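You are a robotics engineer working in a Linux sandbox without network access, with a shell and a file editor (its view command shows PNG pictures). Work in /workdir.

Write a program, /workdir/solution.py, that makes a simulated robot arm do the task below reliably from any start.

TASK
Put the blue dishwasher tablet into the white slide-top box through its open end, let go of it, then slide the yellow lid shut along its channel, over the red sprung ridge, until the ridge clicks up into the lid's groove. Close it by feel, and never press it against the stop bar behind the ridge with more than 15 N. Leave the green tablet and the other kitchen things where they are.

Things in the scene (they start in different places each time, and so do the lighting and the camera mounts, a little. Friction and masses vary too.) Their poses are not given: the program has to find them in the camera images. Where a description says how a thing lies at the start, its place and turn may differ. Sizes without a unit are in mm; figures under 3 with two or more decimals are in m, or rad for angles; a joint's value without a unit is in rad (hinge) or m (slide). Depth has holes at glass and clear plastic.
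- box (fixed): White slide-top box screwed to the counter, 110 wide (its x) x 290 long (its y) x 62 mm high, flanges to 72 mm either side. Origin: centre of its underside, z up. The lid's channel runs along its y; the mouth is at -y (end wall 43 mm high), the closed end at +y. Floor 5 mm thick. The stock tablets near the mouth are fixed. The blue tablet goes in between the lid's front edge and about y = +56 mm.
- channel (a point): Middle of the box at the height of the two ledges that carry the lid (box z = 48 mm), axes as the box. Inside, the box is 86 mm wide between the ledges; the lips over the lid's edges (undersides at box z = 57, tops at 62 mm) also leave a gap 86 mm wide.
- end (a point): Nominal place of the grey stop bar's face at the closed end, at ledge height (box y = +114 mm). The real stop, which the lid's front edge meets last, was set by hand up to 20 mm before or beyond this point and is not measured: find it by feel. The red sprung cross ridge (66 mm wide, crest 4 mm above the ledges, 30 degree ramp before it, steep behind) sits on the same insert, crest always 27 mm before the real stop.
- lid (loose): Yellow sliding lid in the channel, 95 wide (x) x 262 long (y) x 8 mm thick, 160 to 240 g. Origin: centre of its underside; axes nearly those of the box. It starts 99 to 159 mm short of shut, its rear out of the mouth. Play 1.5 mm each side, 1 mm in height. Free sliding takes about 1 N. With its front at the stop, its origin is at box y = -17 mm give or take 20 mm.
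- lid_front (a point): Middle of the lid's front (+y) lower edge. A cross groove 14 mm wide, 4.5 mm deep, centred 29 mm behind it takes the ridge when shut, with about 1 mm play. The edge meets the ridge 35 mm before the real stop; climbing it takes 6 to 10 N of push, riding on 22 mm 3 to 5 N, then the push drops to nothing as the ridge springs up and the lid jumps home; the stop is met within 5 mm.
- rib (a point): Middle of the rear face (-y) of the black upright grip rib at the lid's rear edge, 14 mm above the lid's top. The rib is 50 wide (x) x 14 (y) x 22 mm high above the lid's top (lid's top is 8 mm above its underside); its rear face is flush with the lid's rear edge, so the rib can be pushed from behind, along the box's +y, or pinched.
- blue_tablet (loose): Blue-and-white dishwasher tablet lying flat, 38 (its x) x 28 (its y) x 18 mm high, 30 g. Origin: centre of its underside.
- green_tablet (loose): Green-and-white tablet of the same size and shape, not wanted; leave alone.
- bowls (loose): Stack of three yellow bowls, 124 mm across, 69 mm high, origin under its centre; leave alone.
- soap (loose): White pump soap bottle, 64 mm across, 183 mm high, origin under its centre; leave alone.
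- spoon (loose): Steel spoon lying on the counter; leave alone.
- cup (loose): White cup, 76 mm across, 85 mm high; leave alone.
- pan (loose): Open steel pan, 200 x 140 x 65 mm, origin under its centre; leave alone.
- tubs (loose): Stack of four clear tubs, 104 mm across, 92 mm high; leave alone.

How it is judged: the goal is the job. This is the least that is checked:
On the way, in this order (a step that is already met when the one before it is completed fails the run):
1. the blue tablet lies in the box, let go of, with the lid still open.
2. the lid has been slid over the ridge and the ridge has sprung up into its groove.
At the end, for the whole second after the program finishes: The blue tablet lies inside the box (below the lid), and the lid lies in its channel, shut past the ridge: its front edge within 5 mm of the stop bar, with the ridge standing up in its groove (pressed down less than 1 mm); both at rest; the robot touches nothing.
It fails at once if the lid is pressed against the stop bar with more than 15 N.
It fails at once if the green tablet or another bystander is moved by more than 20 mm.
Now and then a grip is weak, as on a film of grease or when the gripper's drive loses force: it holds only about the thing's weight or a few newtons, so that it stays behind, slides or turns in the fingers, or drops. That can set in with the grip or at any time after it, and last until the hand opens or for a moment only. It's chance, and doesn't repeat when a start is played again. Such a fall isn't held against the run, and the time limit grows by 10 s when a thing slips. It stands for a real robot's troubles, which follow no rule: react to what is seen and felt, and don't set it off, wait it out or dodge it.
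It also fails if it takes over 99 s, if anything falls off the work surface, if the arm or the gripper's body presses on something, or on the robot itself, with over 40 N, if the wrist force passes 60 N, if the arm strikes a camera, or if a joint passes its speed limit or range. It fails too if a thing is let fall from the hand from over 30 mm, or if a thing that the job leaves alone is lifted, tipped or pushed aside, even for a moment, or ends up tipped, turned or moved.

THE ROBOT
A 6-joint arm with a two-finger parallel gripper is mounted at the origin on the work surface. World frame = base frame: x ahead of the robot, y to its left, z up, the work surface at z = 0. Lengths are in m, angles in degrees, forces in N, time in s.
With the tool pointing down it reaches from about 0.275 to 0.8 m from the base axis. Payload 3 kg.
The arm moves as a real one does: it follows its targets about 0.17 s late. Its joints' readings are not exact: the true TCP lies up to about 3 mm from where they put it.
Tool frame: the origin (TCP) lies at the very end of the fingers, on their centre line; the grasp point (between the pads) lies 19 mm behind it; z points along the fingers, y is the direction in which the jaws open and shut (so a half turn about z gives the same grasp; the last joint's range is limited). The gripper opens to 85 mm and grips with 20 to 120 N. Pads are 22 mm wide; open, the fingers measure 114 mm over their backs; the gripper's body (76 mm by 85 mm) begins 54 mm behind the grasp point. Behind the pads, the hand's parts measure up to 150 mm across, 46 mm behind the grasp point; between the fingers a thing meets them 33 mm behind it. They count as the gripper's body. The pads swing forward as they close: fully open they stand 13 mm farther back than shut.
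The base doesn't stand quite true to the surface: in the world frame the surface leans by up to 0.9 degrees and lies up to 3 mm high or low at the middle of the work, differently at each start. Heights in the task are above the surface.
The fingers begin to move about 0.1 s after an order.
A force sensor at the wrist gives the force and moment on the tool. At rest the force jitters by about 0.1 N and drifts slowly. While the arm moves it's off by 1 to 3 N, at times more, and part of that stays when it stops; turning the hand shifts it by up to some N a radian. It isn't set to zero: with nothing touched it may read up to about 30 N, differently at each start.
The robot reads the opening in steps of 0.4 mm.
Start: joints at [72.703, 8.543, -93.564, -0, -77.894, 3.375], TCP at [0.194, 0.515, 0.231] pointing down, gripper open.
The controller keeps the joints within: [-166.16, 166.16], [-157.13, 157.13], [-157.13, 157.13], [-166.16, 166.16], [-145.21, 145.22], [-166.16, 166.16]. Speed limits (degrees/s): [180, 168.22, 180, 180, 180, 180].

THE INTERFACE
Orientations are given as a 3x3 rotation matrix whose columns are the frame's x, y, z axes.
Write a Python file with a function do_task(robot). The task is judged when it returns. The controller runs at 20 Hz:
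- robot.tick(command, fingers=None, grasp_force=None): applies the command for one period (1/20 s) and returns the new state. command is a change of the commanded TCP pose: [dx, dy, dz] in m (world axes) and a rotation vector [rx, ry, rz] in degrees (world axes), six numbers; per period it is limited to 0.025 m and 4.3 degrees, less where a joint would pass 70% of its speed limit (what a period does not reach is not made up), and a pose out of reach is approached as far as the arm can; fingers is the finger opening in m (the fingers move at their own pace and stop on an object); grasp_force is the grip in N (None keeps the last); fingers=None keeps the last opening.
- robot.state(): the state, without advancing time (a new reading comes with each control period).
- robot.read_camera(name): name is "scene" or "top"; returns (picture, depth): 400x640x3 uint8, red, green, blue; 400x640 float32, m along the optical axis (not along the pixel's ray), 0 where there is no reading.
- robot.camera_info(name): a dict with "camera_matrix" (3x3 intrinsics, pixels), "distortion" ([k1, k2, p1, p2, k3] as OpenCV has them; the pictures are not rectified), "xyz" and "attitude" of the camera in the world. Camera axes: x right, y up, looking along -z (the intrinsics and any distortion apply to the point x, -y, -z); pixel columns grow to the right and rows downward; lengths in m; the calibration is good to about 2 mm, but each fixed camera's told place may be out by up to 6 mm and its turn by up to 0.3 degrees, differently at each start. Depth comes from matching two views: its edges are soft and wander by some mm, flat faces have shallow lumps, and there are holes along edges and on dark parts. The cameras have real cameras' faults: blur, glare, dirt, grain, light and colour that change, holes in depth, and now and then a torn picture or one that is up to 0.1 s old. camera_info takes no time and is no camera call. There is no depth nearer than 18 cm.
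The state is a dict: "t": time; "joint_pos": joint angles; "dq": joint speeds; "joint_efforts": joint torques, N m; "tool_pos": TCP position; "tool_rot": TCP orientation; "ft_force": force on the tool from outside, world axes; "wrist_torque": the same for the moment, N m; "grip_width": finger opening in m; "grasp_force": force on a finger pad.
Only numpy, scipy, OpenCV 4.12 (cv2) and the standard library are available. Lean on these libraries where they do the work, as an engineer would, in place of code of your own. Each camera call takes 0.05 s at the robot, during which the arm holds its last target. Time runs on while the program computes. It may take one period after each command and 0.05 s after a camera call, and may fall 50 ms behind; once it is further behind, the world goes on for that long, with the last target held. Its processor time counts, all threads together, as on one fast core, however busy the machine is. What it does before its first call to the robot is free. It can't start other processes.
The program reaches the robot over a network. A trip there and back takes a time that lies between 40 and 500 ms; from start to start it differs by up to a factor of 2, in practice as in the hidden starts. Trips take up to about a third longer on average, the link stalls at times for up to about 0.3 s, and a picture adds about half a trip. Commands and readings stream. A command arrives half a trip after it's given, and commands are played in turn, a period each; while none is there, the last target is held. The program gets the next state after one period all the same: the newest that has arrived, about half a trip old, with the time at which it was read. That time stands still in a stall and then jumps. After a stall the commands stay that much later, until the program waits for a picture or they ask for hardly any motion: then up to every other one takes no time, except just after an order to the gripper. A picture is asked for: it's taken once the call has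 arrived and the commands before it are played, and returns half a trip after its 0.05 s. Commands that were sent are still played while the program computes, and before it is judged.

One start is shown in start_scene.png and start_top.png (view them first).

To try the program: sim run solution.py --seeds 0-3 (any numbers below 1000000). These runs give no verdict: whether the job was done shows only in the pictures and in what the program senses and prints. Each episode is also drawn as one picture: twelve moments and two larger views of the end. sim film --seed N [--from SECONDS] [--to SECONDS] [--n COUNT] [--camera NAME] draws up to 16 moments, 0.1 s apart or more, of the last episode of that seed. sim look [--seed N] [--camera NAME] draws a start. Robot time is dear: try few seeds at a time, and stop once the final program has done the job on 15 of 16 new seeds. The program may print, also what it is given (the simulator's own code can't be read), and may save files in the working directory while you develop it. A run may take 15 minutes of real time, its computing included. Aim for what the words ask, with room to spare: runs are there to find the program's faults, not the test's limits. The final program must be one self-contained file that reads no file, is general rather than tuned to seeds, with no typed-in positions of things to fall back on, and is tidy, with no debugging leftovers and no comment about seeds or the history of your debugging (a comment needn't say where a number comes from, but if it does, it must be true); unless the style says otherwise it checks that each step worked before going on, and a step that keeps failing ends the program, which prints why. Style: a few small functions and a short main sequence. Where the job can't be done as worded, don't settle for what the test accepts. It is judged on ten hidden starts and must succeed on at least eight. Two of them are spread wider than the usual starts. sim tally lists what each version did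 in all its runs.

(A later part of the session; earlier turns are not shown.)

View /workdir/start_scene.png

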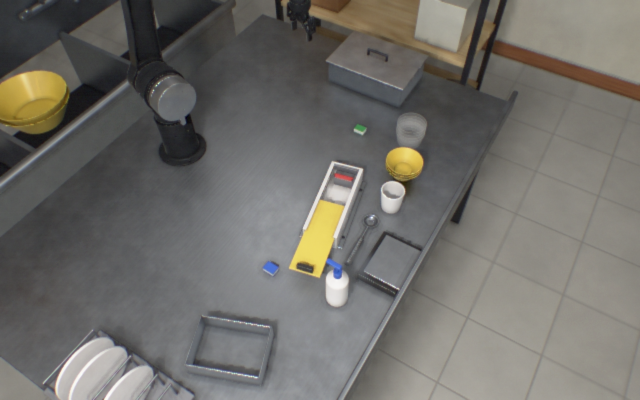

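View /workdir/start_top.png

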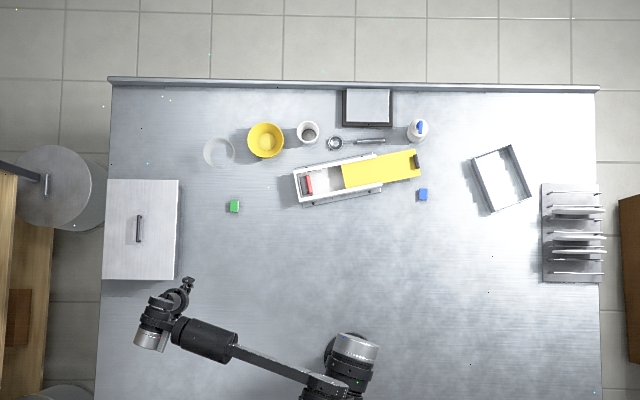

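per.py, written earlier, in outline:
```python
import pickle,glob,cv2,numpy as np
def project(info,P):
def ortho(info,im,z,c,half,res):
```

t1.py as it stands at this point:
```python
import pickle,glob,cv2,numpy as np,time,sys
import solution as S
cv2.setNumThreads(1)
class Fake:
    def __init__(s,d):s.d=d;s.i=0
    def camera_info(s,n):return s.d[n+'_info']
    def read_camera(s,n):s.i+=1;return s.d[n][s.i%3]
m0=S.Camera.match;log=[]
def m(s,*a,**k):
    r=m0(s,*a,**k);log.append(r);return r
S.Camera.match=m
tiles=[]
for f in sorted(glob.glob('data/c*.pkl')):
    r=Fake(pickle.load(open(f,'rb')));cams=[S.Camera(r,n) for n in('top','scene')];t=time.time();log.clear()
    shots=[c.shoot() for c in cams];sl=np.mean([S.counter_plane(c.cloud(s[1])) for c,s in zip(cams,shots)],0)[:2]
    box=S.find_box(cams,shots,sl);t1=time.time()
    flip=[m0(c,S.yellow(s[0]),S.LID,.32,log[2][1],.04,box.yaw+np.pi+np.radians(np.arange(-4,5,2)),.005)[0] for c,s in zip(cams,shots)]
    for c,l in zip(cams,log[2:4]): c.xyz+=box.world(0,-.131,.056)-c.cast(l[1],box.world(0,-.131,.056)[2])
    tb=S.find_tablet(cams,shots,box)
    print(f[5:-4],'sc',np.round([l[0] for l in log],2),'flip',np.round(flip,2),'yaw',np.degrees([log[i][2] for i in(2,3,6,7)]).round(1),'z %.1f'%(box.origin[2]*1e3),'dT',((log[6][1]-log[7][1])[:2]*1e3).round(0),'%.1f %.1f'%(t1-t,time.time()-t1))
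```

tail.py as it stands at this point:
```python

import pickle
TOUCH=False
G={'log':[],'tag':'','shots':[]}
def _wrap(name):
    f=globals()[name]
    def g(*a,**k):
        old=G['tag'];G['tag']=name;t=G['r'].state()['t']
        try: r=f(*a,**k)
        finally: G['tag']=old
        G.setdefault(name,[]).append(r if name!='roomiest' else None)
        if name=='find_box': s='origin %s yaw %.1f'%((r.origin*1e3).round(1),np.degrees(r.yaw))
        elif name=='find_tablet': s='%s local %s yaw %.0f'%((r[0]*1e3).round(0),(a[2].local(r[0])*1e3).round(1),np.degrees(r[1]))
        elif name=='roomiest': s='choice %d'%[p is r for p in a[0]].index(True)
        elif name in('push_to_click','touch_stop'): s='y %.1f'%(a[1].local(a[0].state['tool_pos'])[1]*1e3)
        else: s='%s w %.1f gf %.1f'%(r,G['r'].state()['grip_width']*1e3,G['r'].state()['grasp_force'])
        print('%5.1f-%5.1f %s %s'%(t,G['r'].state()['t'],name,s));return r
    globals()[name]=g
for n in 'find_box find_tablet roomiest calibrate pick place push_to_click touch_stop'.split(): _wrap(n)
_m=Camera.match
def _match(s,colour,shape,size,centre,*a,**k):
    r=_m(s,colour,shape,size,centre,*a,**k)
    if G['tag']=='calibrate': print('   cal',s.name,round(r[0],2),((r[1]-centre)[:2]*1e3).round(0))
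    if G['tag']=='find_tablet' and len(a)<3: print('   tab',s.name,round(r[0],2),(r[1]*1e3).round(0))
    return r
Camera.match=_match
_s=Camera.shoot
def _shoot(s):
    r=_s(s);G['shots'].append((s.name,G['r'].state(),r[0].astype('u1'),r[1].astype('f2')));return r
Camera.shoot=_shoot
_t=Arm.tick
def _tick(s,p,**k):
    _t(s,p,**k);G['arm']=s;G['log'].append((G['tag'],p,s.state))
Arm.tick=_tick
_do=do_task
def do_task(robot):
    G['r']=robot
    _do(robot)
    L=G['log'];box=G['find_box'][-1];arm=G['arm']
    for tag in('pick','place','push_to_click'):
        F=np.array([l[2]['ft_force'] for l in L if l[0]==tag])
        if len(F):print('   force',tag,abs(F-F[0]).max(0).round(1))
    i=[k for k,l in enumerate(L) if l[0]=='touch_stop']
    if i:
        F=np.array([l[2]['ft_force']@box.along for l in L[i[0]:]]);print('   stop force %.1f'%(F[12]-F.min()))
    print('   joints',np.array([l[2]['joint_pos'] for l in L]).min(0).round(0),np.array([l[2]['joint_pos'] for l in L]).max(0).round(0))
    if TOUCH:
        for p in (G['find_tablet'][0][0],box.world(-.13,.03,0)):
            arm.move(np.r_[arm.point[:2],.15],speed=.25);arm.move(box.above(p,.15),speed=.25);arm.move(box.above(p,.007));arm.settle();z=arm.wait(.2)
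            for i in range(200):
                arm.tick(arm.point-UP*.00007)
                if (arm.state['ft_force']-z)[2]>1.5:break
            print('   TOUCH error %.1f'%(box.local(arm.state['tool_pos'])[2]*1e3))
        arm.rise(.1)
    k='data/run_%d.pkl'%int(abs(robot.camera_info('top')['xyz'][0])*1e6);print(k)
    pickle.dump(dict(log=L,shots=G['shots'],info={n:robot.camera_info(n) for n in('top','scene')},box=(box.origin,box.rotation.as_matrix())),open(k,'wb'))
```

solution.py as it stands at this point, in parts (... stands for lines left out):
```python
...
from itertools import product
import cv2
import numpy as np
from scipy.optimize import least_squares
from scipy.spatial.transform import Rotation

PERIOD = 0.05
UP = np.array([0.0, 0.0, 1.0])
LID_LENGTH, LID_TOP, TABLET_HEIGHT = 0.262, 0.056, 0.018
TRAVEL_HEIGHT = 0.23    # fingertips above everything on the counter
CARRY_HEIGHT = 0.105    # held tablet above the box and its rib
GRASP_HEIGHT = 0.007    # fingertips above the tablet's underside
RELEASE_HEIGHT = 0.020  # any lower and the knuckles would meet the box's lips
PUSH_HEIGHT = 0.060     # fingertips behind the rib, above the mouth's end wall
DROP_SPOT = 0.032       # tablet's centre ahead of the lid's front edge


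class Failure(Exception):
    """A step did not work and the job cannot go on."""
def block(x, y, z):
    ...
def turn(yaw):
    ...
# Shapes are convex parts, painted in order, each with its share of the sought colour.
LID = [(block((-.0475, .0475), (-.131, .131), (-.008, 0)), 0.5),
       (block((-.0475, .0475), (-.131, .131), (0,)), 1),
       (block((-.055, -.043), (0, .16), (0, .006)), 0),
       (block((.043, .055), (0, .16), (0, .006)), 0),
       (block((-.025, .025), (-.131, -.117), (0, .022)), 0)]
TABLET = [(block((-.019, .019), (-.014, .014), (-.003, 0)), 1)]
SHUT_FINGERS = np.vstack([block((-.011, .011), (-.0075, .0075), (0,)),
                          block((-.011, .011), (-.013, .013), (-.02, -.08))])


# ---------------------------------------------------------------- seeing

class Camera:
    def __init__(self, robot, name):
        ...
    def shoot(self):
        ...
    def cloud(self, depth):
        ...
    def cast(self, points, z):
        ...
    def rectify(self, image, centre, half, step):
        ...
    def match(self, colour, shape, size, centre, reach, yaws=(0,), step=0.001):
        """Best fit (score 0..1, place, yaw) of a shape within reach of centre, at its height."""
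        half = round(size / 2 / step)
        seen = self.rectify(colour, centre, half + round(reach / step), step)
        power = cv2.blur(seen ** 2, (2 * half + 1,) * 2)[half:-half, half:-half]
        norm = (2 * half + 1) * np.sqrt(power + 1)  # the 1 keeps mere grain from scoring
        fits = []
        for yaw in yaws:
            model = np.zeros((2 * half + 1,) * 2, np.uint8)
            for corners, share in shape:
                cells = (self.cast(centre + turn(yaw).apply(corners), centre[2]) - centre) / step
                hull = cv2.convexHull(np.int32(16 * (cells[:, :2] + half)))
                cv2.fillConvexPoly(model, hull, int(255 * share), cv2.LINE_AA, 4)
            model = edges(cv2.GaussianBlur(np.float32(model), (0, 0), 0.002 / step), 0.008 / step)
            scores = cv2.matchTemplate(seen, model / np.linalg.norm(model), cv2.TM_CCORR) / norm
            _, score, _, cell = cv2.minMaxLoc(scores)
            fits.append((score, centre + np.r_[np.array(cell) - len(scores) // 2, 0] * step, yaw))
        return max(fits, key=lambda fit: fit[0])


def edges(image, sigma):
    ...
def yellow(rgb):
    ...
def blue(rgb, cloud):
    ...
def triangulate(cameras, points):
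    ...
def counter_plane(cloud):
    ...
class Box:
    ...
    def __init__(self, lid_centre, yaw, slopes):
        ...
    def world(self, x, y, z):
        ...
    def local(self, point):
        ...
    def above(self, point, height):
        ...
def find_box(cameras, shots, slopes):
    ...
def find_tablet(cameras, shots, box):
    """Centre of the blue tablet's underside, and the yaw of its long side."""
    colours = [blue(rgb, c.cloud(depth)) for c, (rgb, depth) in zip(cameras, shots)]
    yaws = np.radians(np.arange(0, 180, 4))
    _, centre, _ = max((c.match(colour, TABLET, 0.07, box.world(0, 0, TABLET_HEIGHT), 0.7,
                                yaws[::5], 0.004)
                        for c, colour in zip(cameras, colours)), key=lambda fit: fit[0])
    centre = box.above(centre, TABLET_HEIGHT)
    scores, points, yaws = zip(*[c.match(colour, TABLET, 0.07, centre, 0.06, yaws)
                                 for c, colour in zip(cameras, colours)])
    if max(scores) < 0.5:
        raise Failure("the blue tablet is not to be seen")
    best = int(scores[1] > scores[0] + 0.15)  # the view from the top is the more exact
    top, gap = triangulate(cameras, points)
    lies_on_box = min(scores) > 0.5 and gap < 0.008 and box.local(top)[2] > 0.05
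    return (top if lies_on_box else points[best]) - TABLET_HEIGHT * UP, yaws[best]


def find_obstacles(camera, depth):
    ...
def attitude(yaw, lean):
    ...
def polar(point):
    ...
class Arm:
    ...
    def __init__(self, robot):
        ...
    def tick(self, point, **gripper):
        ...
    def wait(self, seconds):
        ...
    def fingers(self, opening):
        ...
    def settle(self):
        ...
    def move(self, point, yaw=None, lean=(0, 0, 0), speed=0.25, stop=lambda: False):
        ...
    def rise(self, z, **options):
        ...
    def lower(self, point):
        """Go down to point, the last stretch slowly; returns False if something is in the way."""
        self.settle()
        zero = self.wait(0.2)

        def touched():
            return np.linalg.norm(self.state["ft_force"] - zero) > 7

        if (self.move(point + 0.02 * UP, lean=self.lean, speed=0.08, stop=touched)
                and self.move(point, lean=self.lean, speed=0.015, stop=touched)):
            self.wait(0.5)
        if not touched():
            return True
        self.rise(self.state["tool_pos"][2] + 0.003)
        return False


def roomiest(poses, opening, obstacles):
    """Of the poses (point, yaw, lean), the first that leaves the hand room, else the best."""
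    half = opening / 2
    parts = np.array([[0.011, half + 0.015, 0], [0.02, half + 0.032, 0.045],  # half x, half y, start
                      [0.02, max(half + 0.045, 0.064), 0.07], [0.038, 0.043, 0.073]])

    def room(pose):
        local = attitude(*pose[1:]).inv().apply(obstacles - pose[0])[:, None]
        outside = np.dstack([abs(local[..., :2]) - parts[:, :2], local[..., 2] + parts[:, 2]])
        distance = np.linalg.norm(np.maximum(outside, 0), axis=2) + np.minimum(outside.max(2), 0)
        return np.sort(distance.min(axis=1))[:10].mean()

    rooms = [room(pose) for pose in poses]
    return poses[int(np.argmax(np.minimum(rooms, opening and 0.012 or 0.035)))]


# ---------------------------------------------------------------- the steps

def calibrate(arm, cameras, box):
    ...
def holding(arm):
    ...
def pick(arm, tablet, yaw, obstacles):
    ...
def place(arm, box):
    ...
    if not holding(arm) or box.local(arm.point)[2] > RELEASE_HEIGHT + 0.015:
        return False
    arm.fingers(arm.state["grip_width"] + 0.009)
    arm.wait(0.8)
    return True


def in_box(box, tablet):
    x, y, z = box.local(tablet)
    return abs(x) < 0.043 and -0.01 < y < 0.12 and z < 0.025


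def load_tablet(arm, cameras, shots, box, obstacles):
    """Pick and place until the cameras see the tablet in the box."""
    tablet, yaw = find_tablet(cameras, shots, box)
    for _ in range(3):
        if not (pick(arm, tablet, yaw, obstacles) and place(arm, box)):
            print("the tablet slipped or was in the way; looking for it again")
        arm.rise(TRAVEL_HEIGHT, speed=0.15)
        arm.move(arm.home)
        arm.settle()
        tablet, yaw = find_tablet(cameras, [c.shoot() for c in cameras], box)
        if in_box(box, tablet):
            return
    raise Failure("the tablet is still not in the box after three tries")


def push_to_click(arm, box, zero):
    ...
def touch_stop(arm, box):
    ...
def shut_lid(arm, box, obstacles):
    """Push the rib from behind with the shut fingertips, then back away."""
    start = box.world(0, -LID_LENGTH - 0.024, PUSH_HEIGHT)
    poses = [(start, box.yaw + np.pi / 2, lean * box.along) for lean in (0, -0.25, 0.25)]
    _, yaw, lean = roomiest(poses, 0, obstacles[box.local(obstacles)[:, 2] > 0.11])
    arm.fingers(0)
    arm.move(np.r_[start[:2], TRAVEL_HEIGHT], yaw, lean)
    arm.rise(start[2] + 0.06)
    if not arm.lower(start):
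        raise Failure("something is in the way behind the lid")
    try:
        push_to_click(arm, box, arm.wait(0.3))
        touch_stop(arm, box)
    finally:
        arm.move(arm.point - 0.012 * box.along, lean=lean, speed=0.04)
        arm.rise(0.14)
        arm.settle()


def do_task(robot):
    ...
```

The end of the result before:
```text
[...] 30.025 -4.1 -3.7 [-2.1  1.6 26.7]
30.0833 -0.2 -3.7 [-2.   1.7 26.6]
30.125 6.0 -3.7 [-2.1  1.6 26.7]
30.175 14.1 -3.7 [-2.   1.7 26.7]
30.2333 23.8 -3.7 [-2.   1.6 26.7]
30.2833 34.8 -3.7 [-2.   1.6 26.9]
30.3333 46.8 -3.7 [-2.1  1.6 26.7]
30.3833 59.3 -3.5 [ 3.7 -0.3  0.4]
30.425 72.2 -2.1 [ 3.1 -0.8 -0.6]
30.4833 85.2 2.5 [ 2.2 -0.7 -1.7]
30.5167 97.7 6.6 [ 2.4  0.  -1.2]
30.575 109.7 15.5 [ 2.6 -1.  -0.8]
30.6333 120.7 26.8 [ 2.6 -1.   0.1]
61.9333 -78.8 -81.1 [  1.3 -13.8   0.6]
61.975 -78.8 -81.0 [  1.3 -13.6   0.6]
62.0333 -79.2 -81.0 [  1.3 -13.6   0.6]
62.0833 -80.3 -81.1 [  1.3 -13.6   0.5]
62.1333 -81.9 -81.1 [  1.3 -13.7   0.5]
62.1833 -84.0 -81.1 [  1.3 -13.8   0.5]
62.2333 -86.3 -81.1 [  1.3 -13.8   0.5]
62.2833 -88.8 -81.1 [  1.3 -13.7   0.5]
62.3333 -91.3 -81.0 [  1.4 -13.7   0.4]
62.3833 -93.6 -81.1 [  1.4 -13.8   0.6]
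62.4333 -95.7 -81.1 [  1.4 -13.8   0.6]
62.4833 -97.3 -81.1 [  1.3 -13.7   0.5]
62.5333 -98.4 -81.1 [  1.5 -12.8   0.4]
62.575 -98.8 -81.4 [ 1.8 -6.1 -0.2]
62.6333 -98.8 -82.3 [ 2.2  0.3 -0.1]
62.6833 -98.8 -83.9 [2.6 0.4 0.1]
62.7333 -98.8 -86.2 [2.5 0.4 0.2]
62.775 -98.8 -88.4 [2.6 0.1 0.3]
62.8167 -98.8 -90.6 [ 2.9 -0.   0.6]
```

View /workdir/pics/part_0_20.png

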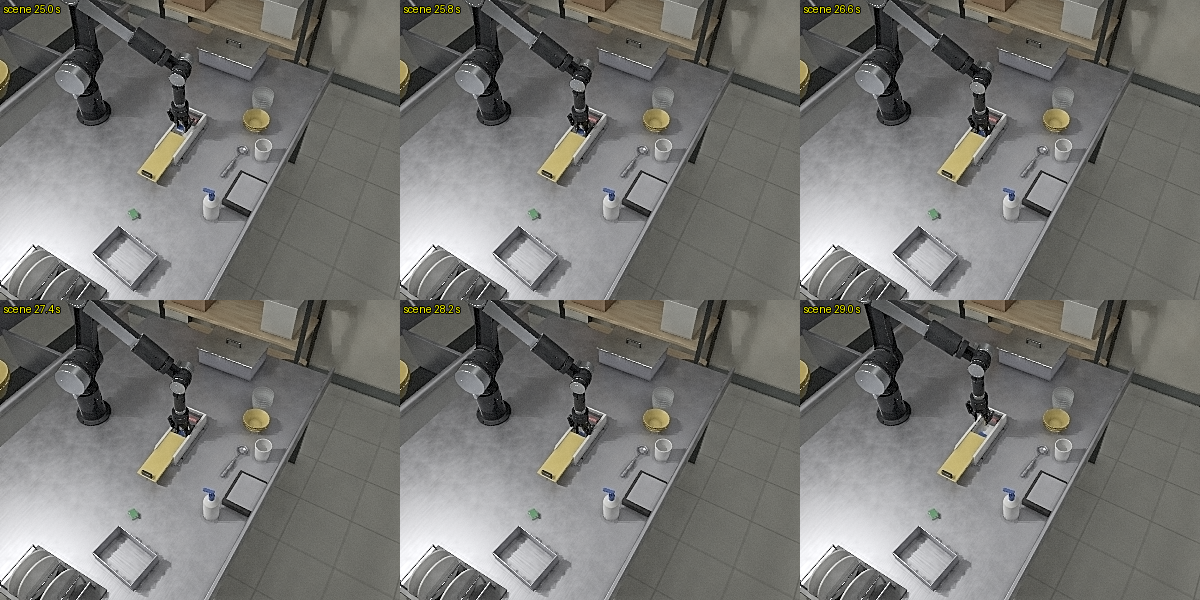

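```bash
cd /workdir; python3 - <<'E'
s=open('solution.py').read()
def rep(a,b):
    global s
    assert s.count(a)==1,a
    s=s.replace(a,b)
rep("GRASP_HEIGHT = 0.007 ","GRASP_HEIGHT = 0.008 ")
rep("RELEASE_HEIGHT = 0.020  # any lower and the knuckles would meet the box's lips","RELEASE_HEIGHT = 0.025  # fingertips in the box, knuckles still clear of its lips")
rep("""SHUT_FINGERS = np.vstack([block((-.011, .011), (-.0075, .0075), (0,)),
                          block((-.011, .011), (-.013, .013), (-.02, -.08))])""",
"""# In the pictures the fingers seem to end 3 mm short of the TCP.
SHUT_FINGERS = np.vstack([block((-.011, .011), (-.0075, .0075), (-.003,)),
                          block((-.011, .011), (-.013, .013), (-.023, -.08))])""")
rep("min(scores) > 0.5 and gap < 0.008 and box.local(top)[2] > 0.05","min(scores) > 0.65 and gap < 0.008 and box.local(top)[2] > 0.057")
rep("""        self.rise(self.state["tool_pos"][2] + 0.003)
""","""        self.rise(self.state["tool_pos"][2] + 0.008)  # the joints take up about 5 mm on reversing
        self.wait(0.6)
""")
rep("def roomiest(poses, opening, obstacles):","def roomiest(poses, opening, obstacles, enough):")
rep("the first that leaves the hand room, else the best.","the first with enough room for the hand, else the best.")
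rep("""    rooms = [room(pose) for pose in poses]
    return poses[int(np.argmax(np.minimum(rooms, opening and 0.012 or 0.035)))]""","""    return max(poses, key=lambda pose: min(room(pose), enough))""")
a=s.index("def pick(");b=s.index("def in_box")
s=s[:a]+'''def choose_grip(tablet, yaw, obstacles):
    """Pose and opening to grip the tablet across its width, or its length if that has more room."""
    obstacles = obstacles[np.linalg.norm((obstacles - tablet)[:, :2], axis=1) > 0.025]
    poses = [(tablet + GRASP_HEIGHT * UP, jaws, lean * turn(jaws).apply([1, 0, 0]))
             for lean in (0, 0.25, -0.25) for jaws in (yaw + np.pi / 2, yaw)]
    pose = roomiest(poses, 0.05, obstacles, enough=0.012)
    return pose, 0.054 if pose[1] == yaw else 0.046


def let_go(arm):
    arm.fingers(arm.state["grip_width"] + 0.007)
    arm.wait(0.7)


def pick(arm, pose, opening):
    point, yaw, lean = pose
    arm.fingers(opening)
    arm.move(np.r_[point[:2], 0.2], yaw, lean)
    arm.rise(point[2] + 0.08)
    if not arm.lower(point):
        return False
    arm.fingers(0)
    arm.wait(0.9)
    if not holding(arm):
        let_go(arm)
        return False
    return arm.rise(CARRY_HEIGHT, speed=0.1, stop=lambda: not holding(arm))


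def place(arm, box, pick_pose):
    """Bring the tablet in from the robot's side, away from the soap, and let go in the opening."""
    beside = box.world(-0.12 * np.sign(box.across @ box.origin), DROP_SPOT, CARRY_HEIGHT)
    for point in (beside, box.world(0, DROP_SPOT, CARRY_HEIGHT)):
        if not arm.move(point, box.yaw, speed=0.2, stop=lambda: not holding(arm)):
            return False
    arm.lower(box.world(0, DROP_SPOT, RELEASE_HEIGHT))
    inside = box.local(arm.point)[2] < RELEASE_HEIGHT + 0.013
    if holding(arm) and not inside:  # it caught on an edge: take it back to be gripped afresh
        point, yaw, lean = pick_pose
        arm.rise(CARRY_HEIGHT, speed=0.1)
        arm.move(beside)
        arm.move(np.r_[point[:2], CARRY_HEIGHT], yaw, lean)
        arm.lower(point + 0.006 * UP)
    let_go(arm)
    return inside


'''+s[b:]
rep("""        if not (pick(arm, tablet, yaw, obstacles) and place(arm, box)):
            print("the tablet slipped or was in the way; looking for it again")
        arm.rise(TRAVEL_HEIGHT, speed=0.15)
""","""        pose, opening = choose_grip(tablet, yaw, obstacles)
        if not (pick(arm, pose, opening) and place(arm, box, pose)):
            print("the tablet slipped or something was in the way; looking for it again")
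        arm.rise(arm.point[2] + 0.05, speed=0.07)
        arm.rise(TRAVEL_HEIGHT)
""")
rep("""    _, yaw, lean = roomiest(poses, 0, obstacles[box.local(obstacles)[:, 2] > 0.11])
""","""    tall = obstacles[box.local(obstacles)[:, 2] > 0.11]
    passed = np.clip((tall - start) @ box.along, 0, 0.18)  # what stands beside the stroke counts too
    _, yaw, lean = roomiest(poses, 0, tall - np.outer(passed, box.along), enough=0.03)
""")
rep("arm.move(arm.point - 0.012 * box.along","arm.move(arm.point - 0.015 * box.along")
open('solution.py','w').write(s)
E
cat > t2.py <<'E'
import pickle,glob,cv2,numpy as np,time,sys,types
src=open('solution.py').read().replace("    return max(poses, key=lambda pose: min(room(pose), enough))","    ROOMS.append([round(room(p)*1e3) for p in poses])\n    return max(poses, key=lambda pose: min(room(pose), enough))")
S=types.ModuleType('S');S.ROOMS=[];exec(src,S.__dict__)
class Fake:
    def __init__(s,d):s.d=d;s.i=0
    def camera_info(s,n):return s.d[n+'_info']
    def read_camera(s,n):s.i+=1;return s.d[n][s.i%3]
m0=S.Camera.match;log=[]
def m(s,*a,**k):
    r=m0(s,*a,**k);log.append(r);return r
S.Camera.match=m
for f in sorted(glob.glob('data/c*.pkl')):
    r=Fake(pickle.load(open(f,'rb')));cams=[S.Camera(r,n) for n in('top','scene')];log.clear();S.ROOMS.clear()
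    shots=[c.shoot() for c in cams];sl=np.mean([S.counter_plane(c.cloud(s[1])) for c,s in zip(cams,shots)],0)[:2]
    box=S.find_box(cams,shots,sl)
    ob=S.find_obstacles(cams[1],shots[1][1])
    tb,yaw=S.find_tablet(cams,shots,box);S.choose_grip(tb,yaw,ob)
    g=[[a[...,[0,2,1]].copy(),b] for a,b in shots];log.clear()
    try: tg,yg=S.find_tablet(cams,g,box);S.choose_grip(tg,yg,ob)
    except S.Failure: tg=np.zeros(3)
    gs=np.round([l[0] for l in log],2)
    start=box.world(0,-.286,.06);tall=ob[box.local(ob)[:,2]>.11]
    S.roomiest([(start,box.yaw+np.pi/2,l*box.along) for l in(0,-.25,.25)],0,tall-np.outer(np.clip((tall-start)@box.along,0,.18),box.along),.03)
    # false alarms with the tablet painted out
    e=[]
    for c,(a,b) in zip(cams,shots):
        k=np.linalg.norm(c.cloud(np.where(b>0,b,cv2.medianBlur(b,5)))[...,:2]-tb[:2],axis=2)<.05
        e.append([cv2.inpaint(a.astype('u1'),cv2.dilate(k.astype('u1'),np.ones((3,3))),3,0).astype('f4'),b])
    log.clear()
    try:S.find_tablet(cams,e,box)
    except S.Failure:pass
    print(f[5:-4],S.ROOMS,'green',gs,(box.local(tg)*1e3).round(),'false',np.round([l[0] for l in log],2))
E
python3 t2.py
```

```text
c0_238680 [[139, 148, 136, 134, 139, 142], [47, 34, 59, 45, 32, 23], [105, 126, 75]] green [0.63 0.55 0.85 0.89] [ -27. -398.    0.] false [0.4  0.41 0.38 0.49]
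c1_266933 [[15, 15, 1, 2, 29, 30], [41, 69, 49, 64, 37, 49], [81, 92, 73]] green [0.75 0.69 0.88 0.81] [ 72. 274.  -0.] false [0.38 0.39 0.02 0.43]
c2_219434 [[11, 5, 20, 0, 2, 10], [100, 117, 99, 107, 101, 111], [90, 109, 67]] green [0.77 0.68 0.89 0.84] [-115.  335.    0.] false [0.42 0.39 0.47 0.39]
c3_252398 [[75, 74, 74, 60, 59, 86], [41, 33, 40, 29, 42, 39], [125, 146, 97]] green [0.67 0.46 0.85 0.59] [-110.  251.    0.] false [0.37 0.37 0.11 0.48]
c4_244893 [[79, 70, 67, 67, 62, 56], [87, 87, 71, 102, 102, 70], [256, 276, 218]] green [0.74 0.6  0.89 0.87] [ -41. -405.    0.] false [0.41 0.45 0.27 0.47]
c5_258507 [[68, 63, 80, 58, 58, 71], [8, 38, 11, 19, 6, 54], [136, 160, 102]] green [0.72 0.53 0.9  0.75] [   9. -516.   -0.] false [0.45 0.45 0.45 0.36]
cx_212641 [[48, 26, 60, 31, 29, 19], [52, 80, 48, 60, 52, 64], [280, 299, 244]] green [0.74 0.54 0.91 0.87] [  26. -371.   -0.] false [0.43 0.43 0.44 0.45]
cx_222014 [[60, 60, 52, 57, 70, 60], [13, 40, 17, 20, 12, 60], [180, 202, 143]] green [0.69 0.67 0.89 0.84] [-94. 227.  -0.] false [0.53 0.35 0.54 0.13]
cx_225778 [[127, 102, 105, 109, 146, 96], [23, -1, 39, 1, 7, -1], [305, 273, 267]] green [0.61 0.62 0.82 0.8 ] [-97. 195.   0.] false [0.42 0.4  0.48 0.18]
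cx_227946 [[56, 28, 35, 24, 75, 34], [83, 115, 85, 89, 83, 135], [256, 275, 223]] green [0.65 0.56 0.88 0.79] [-85. 419.   0.] false [0.44 0.37 0.44 0.35]
cx_234553 [[34, 65, 34, 45, 37, 85], [34, 24, 45, 34, 19, 14], [222, 245, 184]] green [0.66 0.59 0.86 0.89] [ 139. -410.   -0.] false [0.44 0.36 0.44 0.34]
cx_243045 [[29, 0, 40, 0, 15, 2], [89, 115, 83, 87, 95, 127], [136, 157, 106]] green [0.73 0.66 0.89 0.77] [-243.  327.    0.] false [0.42 0.45 0.36 0.6 ]
cx_243088 [[14, 38, 18, 18, 7, 58], [18, 29, 29, 40, 8, 12], [245, 265, 213]] green [0.75 0.59 0.9  0.91] [  31. -421.   -0.] false [0.41 0.4  0.42 0.43]
cx_245401 [[138, 159, 134, 142, 142, 166], [10, 0, -2, -9, 22, 8], [96, 118, 65]] green [0.6  0.55 0.86 0.9 ] [   7. -388.   -0.] false [0.41 0.43 0.07 0.52]
cx_247174 [[9, 7, 17, -1, 0, 17], [5, 2, 7, 3, 3, 2], [63, 76, 54]] green [0.7  0.56 0.9  0.76] [ 41. 238.  -0.] false [0.41 0.41 0.26 0.48]
cx_251164 [[126, 126, 114, 112, 135, 123], [6, 1, -6, 11, 16, -8], [105, 125, 79]] green [0.63 0.55 0.83 0.82] [ -10. -303.   -0.] false [0.38 0.41 0.26 0.38]
cx_254585 [[1, 18, -4, 7, 7, 29], [62, 80, 66, 77, 54, 63], [128, 149, 99]] green [0.74 0.66 0.89 0.82] [ -0. 292.  -0.] false [0.41 0.4  0.45 0.4 ]
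cx_263519 [[82, 75, 97, 90, 66, 60], [93, 102, 73, 119, 107, 77], [81, 100, 51]] green [0.78 0.54 0.9  0.69] [-100.  375.   -0.] false [0.42 0.43 0.   0.45]
cx_271178 [[68, 71, 77, 58, 56, 80], [14, 16, 5, 6, 21, 25], [48, 68, 28]] green [0.72 0.53 0.89 0.66] [ 24. 261.  -0.] false [0.38 0.54 0.08 0.55]
cx_279884 [[107, 80, 127, 88, 87, 76], [-6, 9, -2, -3, -9, 22], [117, 132, 93]] green [0.77 0.63 0.88 0.81] [  1. 223.   0.] false [0.36 0.46 0.19 0.45]
cx_291509 [[69, 60, 60, 60, 80, 59], [20, 40, 26, 23, 14, 53], [110, 130, 82]] green [0.68 0.57 0.86 0.88] [ -10. -440.    0.] false [0.38 0.41 0.29 0.43]
cx_297973 [[60, 31, 80, 39, 40, 28], [19, 46, 21, 27, 19, 60], [156, 176, 128]] green [0.71 0.64 0.9  0.8 ] [-99. 243.  -0.] false [0.45 0.37 0.45 0.21]
cx_299412 [[98, 70, 118, 65, 78, 76], [23, 47, 30, 29, 16, 61], [229, 249, 197]] green [0.72 0.68 0.89 0.83] [-63. 260.  -0.] false [0.37 0.41 0.4  0.53]
cx_301089 [[115, 92, 95, 86, 132, 100], [45, 57, 33, 66, 53, 40], [120, 141, 88]] green [0.76 0.64 0.88 0.88] [  -3. -377.   -0.] false [0.44 0.39 0.45 0.22]
```

```bash
cd /workdir; sed -i 's/np.sqrt(power + 1)  # the 1 keeps/np.sqrt(power + 4)  # the 4 keeps/; s/if max(scores) < 0.5:/if max(scores) < 0.55:/' solution.py; python3 t2.py | sed 's/.*green/green/' | cut -c1-100
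sed -i "s/name!='roomiest' else None/name!='roomiest' else 0/" tail.py
cat solution.py tail.py | sed 's/^TOUCH=False/TOUCH=True/' > dev.py; sim run dev.py --seeds 14,20,22 | grep -v "tab \|cal "
```

```text
green [0.6  0.52 0.81 0.85] [ -27. -398.    0.] false [0.35 0.37 0.34 0.45]
green [0.72 0.66 0.85 0.77] [ 72. 274.  -0.] false [0.31 0.34 0.01 0.38]
green [0.75 0.68 0.87 0.83] [-115.  335.    0.] false [0.37 0.35 0.42 0.35]
green [0.6  0.44 0.77 0.57] [-110.  251.    0.] false [0.3  0.3  0.06 0.28]
green [0.72 0.58 0.87 0.85] [ -41. -405.    0.] false [0.37 0.38 0.11 0.37]
green [0.71 0.51 0.89 0.72] [   9. -516.   -0.] false [0.42 0.36 0.41 0.32]
green [0.72 0.51 0.89 0.83] [  26. -371.   -0.] false [0.39 0.37 0.39 0.31]
green [0.68 0.65 0.88 0.81] [-94. 227.  -0.] false [0.39 0.29 0.4  0.07]
green [0.6  0.59 0.8  0.77] [-97. 195.  -0.] false [0.37 0.34 0.42 0.1 ]
green [0.62 0.55 0.86 0.77] [-85. 419.   0.] false [0.4  0.29 0.4  0.31]
green [0.61 0.55 0.81 0.84] [ 139. -410.   -0.] false [0.37 0.3  0.38 0.29]
green [0.69 0.63 0.86 0.76] [-245.  326.    0.] false [0.35 0.4  0.23 0.51]
green [0.74 0.57 0.88 0.88] [  31. -421.   -0.] false [0.37 0.34 0.39 0.35]
green [0.56 0.53 0.8  0.89] [   7. -388.   -0.] false [0.36 0.39 0.33 0.42]
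green [0.68 0.55 0.87 0.75] [ 41. 238.  -0.] false [0.36 0.35 0.39 0.35]
green [0.59 0.47 0.79 0.7 ] [ -10. -303.   -0.] false [0.34 0.31 0.34 0.17]
green [0.72 0.65 0.87 0.81] [ -0. 292.  -0.] false [0.37 0.36 0.4  0.36]
green [0.75 0.53 0.88 0.68] [-100.  375.   -0.] false [0.37 0.38 0.   0.4 ]
green [0.71 0.51 0.87 0.63] [ 24. 261.  -0.] false [0.34 0.45 0.05 0.46]
green [0.71 0.62 0.83 0.8 ] [  1. 223.   0.] false [0.28 0.42 0.01 0.45]
green [0.63 0.54 0.8  0.84] [ -10. -440.    0.] false [0.32 0.38 0.33 0.42]
green [0.69 0.61 0.88 0.76] [-99. 243.  -0.] false [0.42 0.3  0.43 0.17]
green [0.7  0.67 0.87 0.81] [-63. 260.  -0.] false [0.32 0.33 0.17 0.32]
green [0.73 0.56 0.85 0.79] [  -3. -377.   -0.] false [0.4  0.29 0.42 0.18]
seed 14: ran (90.9 s, 1.02 s of it while the program computed)
  peaks (forces smoothed over 0.04 s; joint_speed as a share of its limit): {'wrist_N': 11.4, 'joint_speed': 0.3}
  printed:
      1.7-  1.9 find_box origin [612.1 164.9   2.5] yaw 12.5
      1.9- 10.7 calibrate None w 0.0 gf 0.0
     10.7- 11.0 find_box origin [615.1 159.2   3.2] yaw 12.5
     11.2- 11.2 roomiest choice 2
     11.2- 20.2 pick True w 27.3 gf 25.7
     20.2- 29.0 place True w 34.1 gf 0.0
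     36.4- 36.4 roomiest choice 0
     44.5- 60.4 push_to_click y -160.2
     60.4- 64.7 touch_stop y -156.2
    the tablet is in the box and the lid is shut
       force pick [1.8 2.1 7.6]
       force place [2.7 1.2 1.9]
       force push_to_click [2.1 9.3 0.8]
       stop force 2.5
       joints [ -37.    8. -107.  -42.  -87.  -63.] [ 73.  36. -68.   0. -41. 100.]
       TOUCH error -1.1
       TOUCH error -1.5
    data/run_247174.pkl
seed 20: ran (86.05 s, 0.96 s of it while the program computed)
  peaks (forces smoothed over 0.04 s; joint_speed as a share of its limit): {'wrist_N': 12.62, 'joint_speed': 0.39}
  printed:
      1.8-  2.0 find_box origin [468.7  46.   -4.4] yaw 1.0
      2.0- 11.3 calibrate None w 0.0 gf 0.0
     11.3- 11.5 find_box origin [468.4  52.6  -0.6] yaw 1.0
     11.7- 11.8 roomiest choice 1
     11.8- 20.2 pick True w 37.3 gf 25.7
     20.2- 27.4 place True w 44.2 gf 0.0
     33.6- 33.6 roomiest choice 0
     41.7- 61.2 push_to_click y -128.3
     61.2- 65.9 touch_stop y -124.0
    the tablet is in the box and the lid is shut
       force pick [ 2.3  2.1 19. ]
       force place [2.6 1.6 1.7]
       force push_to_click [0.6 7.9 2. ]
       stop force 4.9
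       joints [ -23.  -14. -131.  -43.  -86.  -77.] [ 73.  44. -65.   0. -52.  27.]
       TOUCH error 3.0
       TOUCH error 1.6
    data/run_243088.pkl
seed 22: ran (90.7 s, 1.0 s of it while the program computed)
  peaks (forces smoothed over 0.04 s; joint_speed as a share of its limit): {'wrist_N': 11.71, 'joint_speed': 0.28}
  printed:
      1.7-  2.0 find_box origin [541.6  74.9   6.5] yaw 5.2
      2.0- 11.1 calibrate None w 0.0 gf 0.0
     11.1- 11.3 find_box origin [543.   74.8   3. ] yaw 5.2
     11.5- 11.6 roomiest choice 1
     11.6- 20.0 pick True w 37.3 gf 25.4
     20.0- 28.8 place True w 44.2 gf 0.0
     36.1- 36.1 roomiest choice 0
     44.0- 59.8 push_to_click y -160.8
     59.8- 64.3 touch_stop y -156.8
    the tablet is in the box and the lid is shut
       force pick [ 2.1  3.3 21.8]
       force place [1.9 1.2 1.1]
       force push_to_click [0.9 8.8 1.8]
       stop force 4.3
       joints [ -44.   -3. -120.  -43.  -87.  -60.] [ 73.  35. -78.   0. -55. 102.]
       TOUCH error -1.1
       TOUCH error -2.0
    data/run_254585.pkl
seed 14 drawn, picture: /workdir/pics/film_34_14.png
seed 20 drawn, picture: /workdir/pics/film_34_20.png
seed 22 drawn, picture: /workdir/pics/film_34_22.png
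3 run
```

```bash
cd /workdir; sim film --seed 14 --from 15.5 --to 21 --n 6; sim film --seed 22 --from 15.5 --to 21 --n 6; python3 - <<'E'
import cv2,glob,numpy as np
a=[cv2.imread(sorted(glob.glob('pics/part_*_%d.png'%s))[-1]) for s in(14,22)]
cv2.imwrite('a.png',np.vstack(a))
E
```

View /workdir/a.png

```text
picture: /workdir/pics/part_1_14.png
picture: /workdir/pics/part_2_22.png
```

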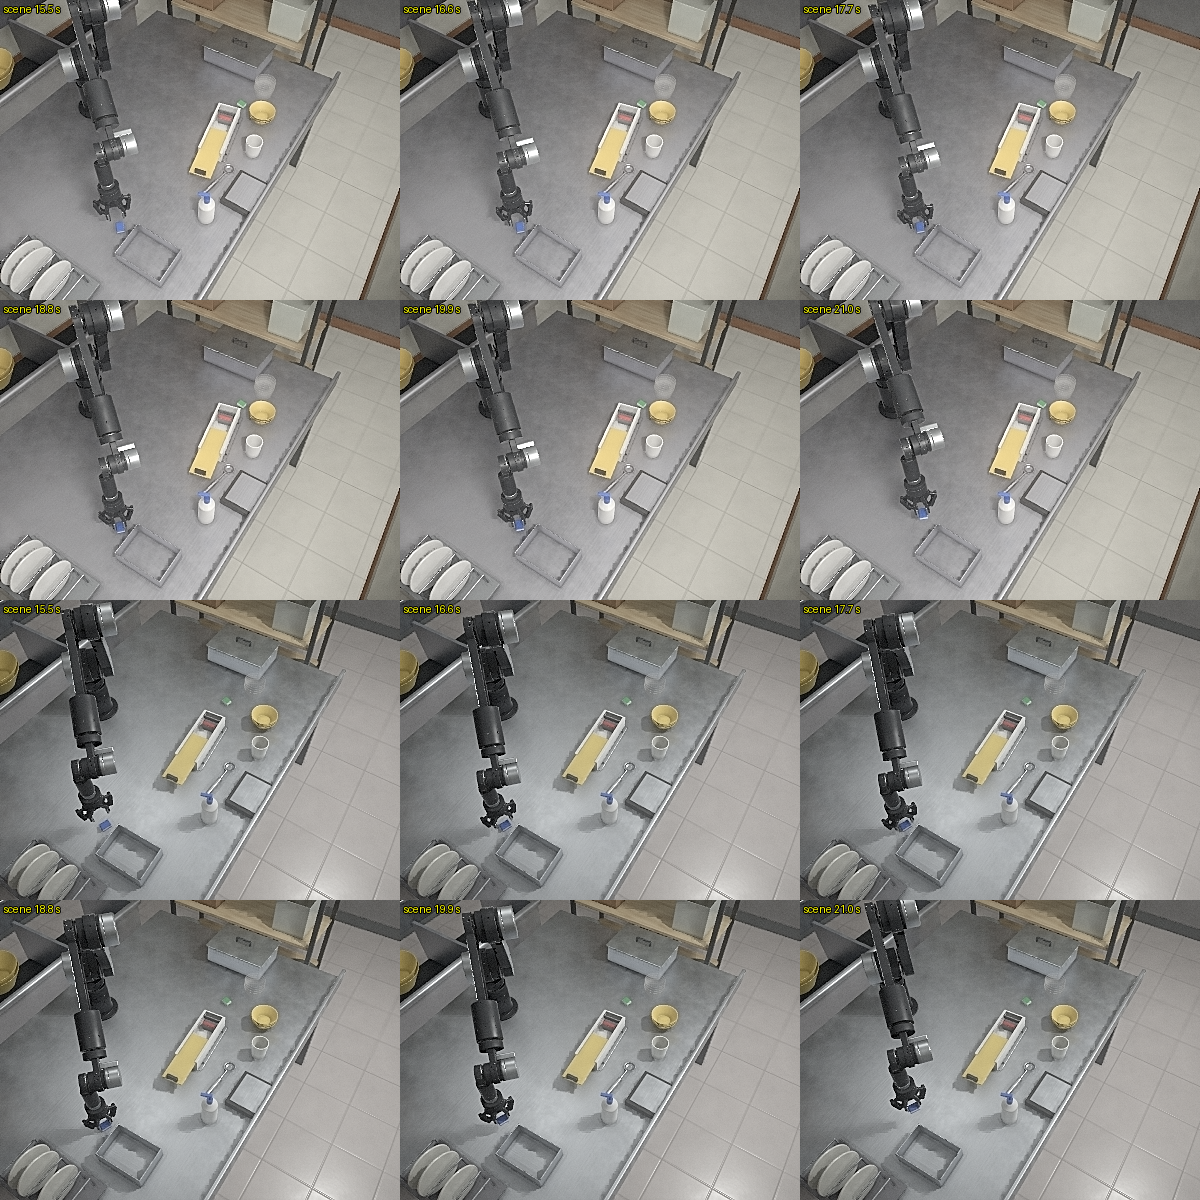

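```bash
cd /workdir; cat > inj.py <<'E'

_t2=Arm.tick
J={'n':0,'done':False}
def _tick2(s,p,**k):
    mode={243088:'lip',234553:'table',271178:'block'}.get(int(abs(s.robot.camera_info('top')['xyz'][0])*1e6),'lid')
    if G['tag']=='place' and 'place' not in G:
        x,y,z=G['find_box'][-1].local(s.state['tool_pos'])
        if J['n'] or (mode=='table' and y<.15) or (mode=='lip' and abs(y-.032)<.01 and -.075<x<0) or (mode=='lid' and y>-.26):
            J['n']+=1
            if J['n']==1:k['fingers']=s.state['grip_width']+.003
            if J['n']==7:k['fingers']=0
    _t2(s,p,**k)
Arm.tick=_tick2
_pl=place
def place(arm,box,pose):
    global DROP_SPOT
    DROP_SPOT=.008 if 'place' not in G and int(abs(arm.robot.camera_info('top')['xyz'][0])*1e6)==271178 else .032
    return _pl(arm,box,pose)
def shut_lid(*a): print('skip lid')
E
cat solution.py tail.py inj.py > dev.py; sim run dev.py --seeds 15,20,9,12 | grep -v "cal "
```

```text
seed 15: ran (49.02 s, 1.13 s of it while the program computed)
  peaks (forces smoothed over 0.04 s; joint_speed as a share of its limit): {'wrist_N': 11.41, 'joint_speed': 0.39}
  printed:
      1.9-  2.1 find_box origin [507.5  65.7 -11.2] yaw 344.8
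      2.1- 11.7 calibrate None w 0.0 gf 0.0
     11.7- 11.9 find_box origin [5.107e+02 5.820e+01 3.000e-01] yaw 344.8
       tab top 0.89 [434. 305.  22.]
       tab scene 0.87 [434. 307.  22.]
     12.1- 12.2 roomiest choice 0
     12.2- 19.9 pick True w 27.3 gf 26.2
     19.9- 21.5 place False w 10.8 gf 0.0
    the tablet slipped or something was in the way; looking for it again
       tab top 0.66 [368. 151.  19.]
       tab scene 0.47 [379. 149.  19.]
     27.5- 27.5 roomiest choice 0
     27.5- 35.8 pick True w 17.2 gf 28.9
     35.8- 41.3 place True w 24.1 gf 0.0
       tab top 0.76 [520.  87.  19.]
       tab scene 0.56 [517. 100.  19.]
    skip lid
    the tablet is in the box and the lid is shut
       force pick [ 1.7  1.7 14.2]
       force place [1.6 1.5 1.4]
       joints [  13.  -14. -129.  -35.  -90.  -62.] [ 73.  25. -89.   0. -49.   3.]
    data/run_234553.pkl
seed 20: ran (34.98 s, 0.92 s of it while the program computed)
  peaks (forces smoothed over 0.04 s; joint_speed as a share of its limit): {'wrist_N': 8.95, 'joint_speed': 0.39}
  printed:
      1.8-  2.0 find_box origin [468.7  46.   -4.4] yaw 1.0
      2.0- 11.3 calibrate None w 0.0 gf 0.0
     11.3- 11.5 find_box origin [468.4  52.6  -0.6] yaw 1.0
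       tab top 0.89 [610. 360.  15.]
       tab scene 0.87 [610. 361.  15.]
     11.7- 11.8 roomiest choice 1
     11.8- 20.2 pick True w 37.3 gf 25.7
     20.2- 27.4 place True w 6.8 gf 0.0
       tab top 0.85 [494.  85.  17.]
       tab scene 0.4 [469.  98.  17.]
    skip lid
    the tablet is in the box and the lid is shut
       force pick [2.  1.6 9.5]
       force place [3.3 1.3 1.5]
       joints [  14.  -14. -131.  -43.  -86.  -77.] [ 73.  44. -65.   0. -52.  27.]
    data/run_243088.pkl
seed 9: stopped at 25.98 s: the force at the wrist passed 60 N (25.98 s, 0.74 s of it while the program computed)
  peaks (forces smoothed over 0.04 s; joint_speed as a share of its limit): {'wrist_N': 61.17, 'joint_speed': 0.24}
  printed:
      1.5-  1.8 find_box origin [604.8 110.   15.1] yaw 9.8
      1.8- 10.3 calibrate None w 0.0 gf 0.0
     10.3- 10.5 find_box origin [601.2 110.    1.6] yaw 9.8
       tab top 0.88 [ 377. -464.   22.]
       tab scene 0.9 [ 378. -466.   22.]
     10.7- 10.7 roomiest choice 0
     10.7- 19.8 pick True w 27.3 gf 25.8
seed 12: ran (55.58 s, 1.15 s of it while the program computed)
  peaks (forces smoothed over 0.04 s; joint_speed as a share of its limit): {'wrist_N': 11.14, 'joint_speed': 0.28}
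  printed:
      2.0-  2.3 find_box origin [477.1   2.1 -16.8] yaw 349.0
      2.3- 12.4 calibrate None w 0.0 gf 0.0
     12.4- 12.6 find_box origin [474.4  -3.7   2.7] yaw 349.0
       tab top 0.89 [ 421. -371.   23.]
       tab scene 0.92 [ 421. -369.   23.]
     12.8- 12.8 roomiest choice 0
     12.8- 22.3 pick True w 27.3 gf 25.5
     22.3- 24.3 place False w 5.7 gf 0.0
    the tablet slipped or something was in the way; looking for it again
       tab top 0.93 [ 445. -148.   22.]
       tab scene 0.86 [ 415. -117.   22.]
     31.8- 31.8 roomiest choice 3
     31.8- 40.6 pick True w 37.3 gf 27.2
     40.6- 47.4 place True w 44.2 gf 0.0
       tab top 0.85 [482.  28.  20.]
       tab scene 0.77 [478.  33.  20.]
    skip lid
    the tablet is in the box and the lid is shut
       force pick [ 1.6  1.8 13. ]
       force place [1.9 1.7 2.1]
       joints [ -38.  -16. -129.  -40.  -87.  -72.] [ 73.  24. -91.   3. -53. 105.]
    data/run_227946.pkl
seed 9 drawn, picture: /workdir/pics/film_38_9.png
seed 12 drawn, picture: /workdir/pics/film_38_12.png
seed 15 drawn, picture: /workdir/pics/film_38_15.png
seed 20 drawn, picture: /workdir/pics/film_38_20.png
4 run
```

```bash
cd /workdir; cat > v3.py <<'E'
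import pickle,cv2,numpy as np,sys
from per import project
rows=[]
for k,i,p in eval(sys.argv[1]):
    D=pickle.load(open('data/run_%d.pkl'%k,'rb'));row=[]
    for j in(0,1,i,i+1):
        n,s,im,dp=D['shots'][j]
        u,v=project(D['info'][n],np.array(p)).astype(int)
        c=im[v-22:v+22,u-22:u+22].astype('f4')
        row.append(cv2.resize(np.clip(c*240/c.max(),0,255).astype('u1')[...,::-1],(352,352),interpolation=cv2.INTER_CUBIC))
    rows.append(np.hstack(row))
cv2.imwrite('a.png',np.vstack(rows))
E
python3 v3.py "[(234553,6,(.368,.151,.02)),(234553,8,(.52,.087,.02)),(243088,6,(.494,.085,.02))]"
```

View /workdir/a.png

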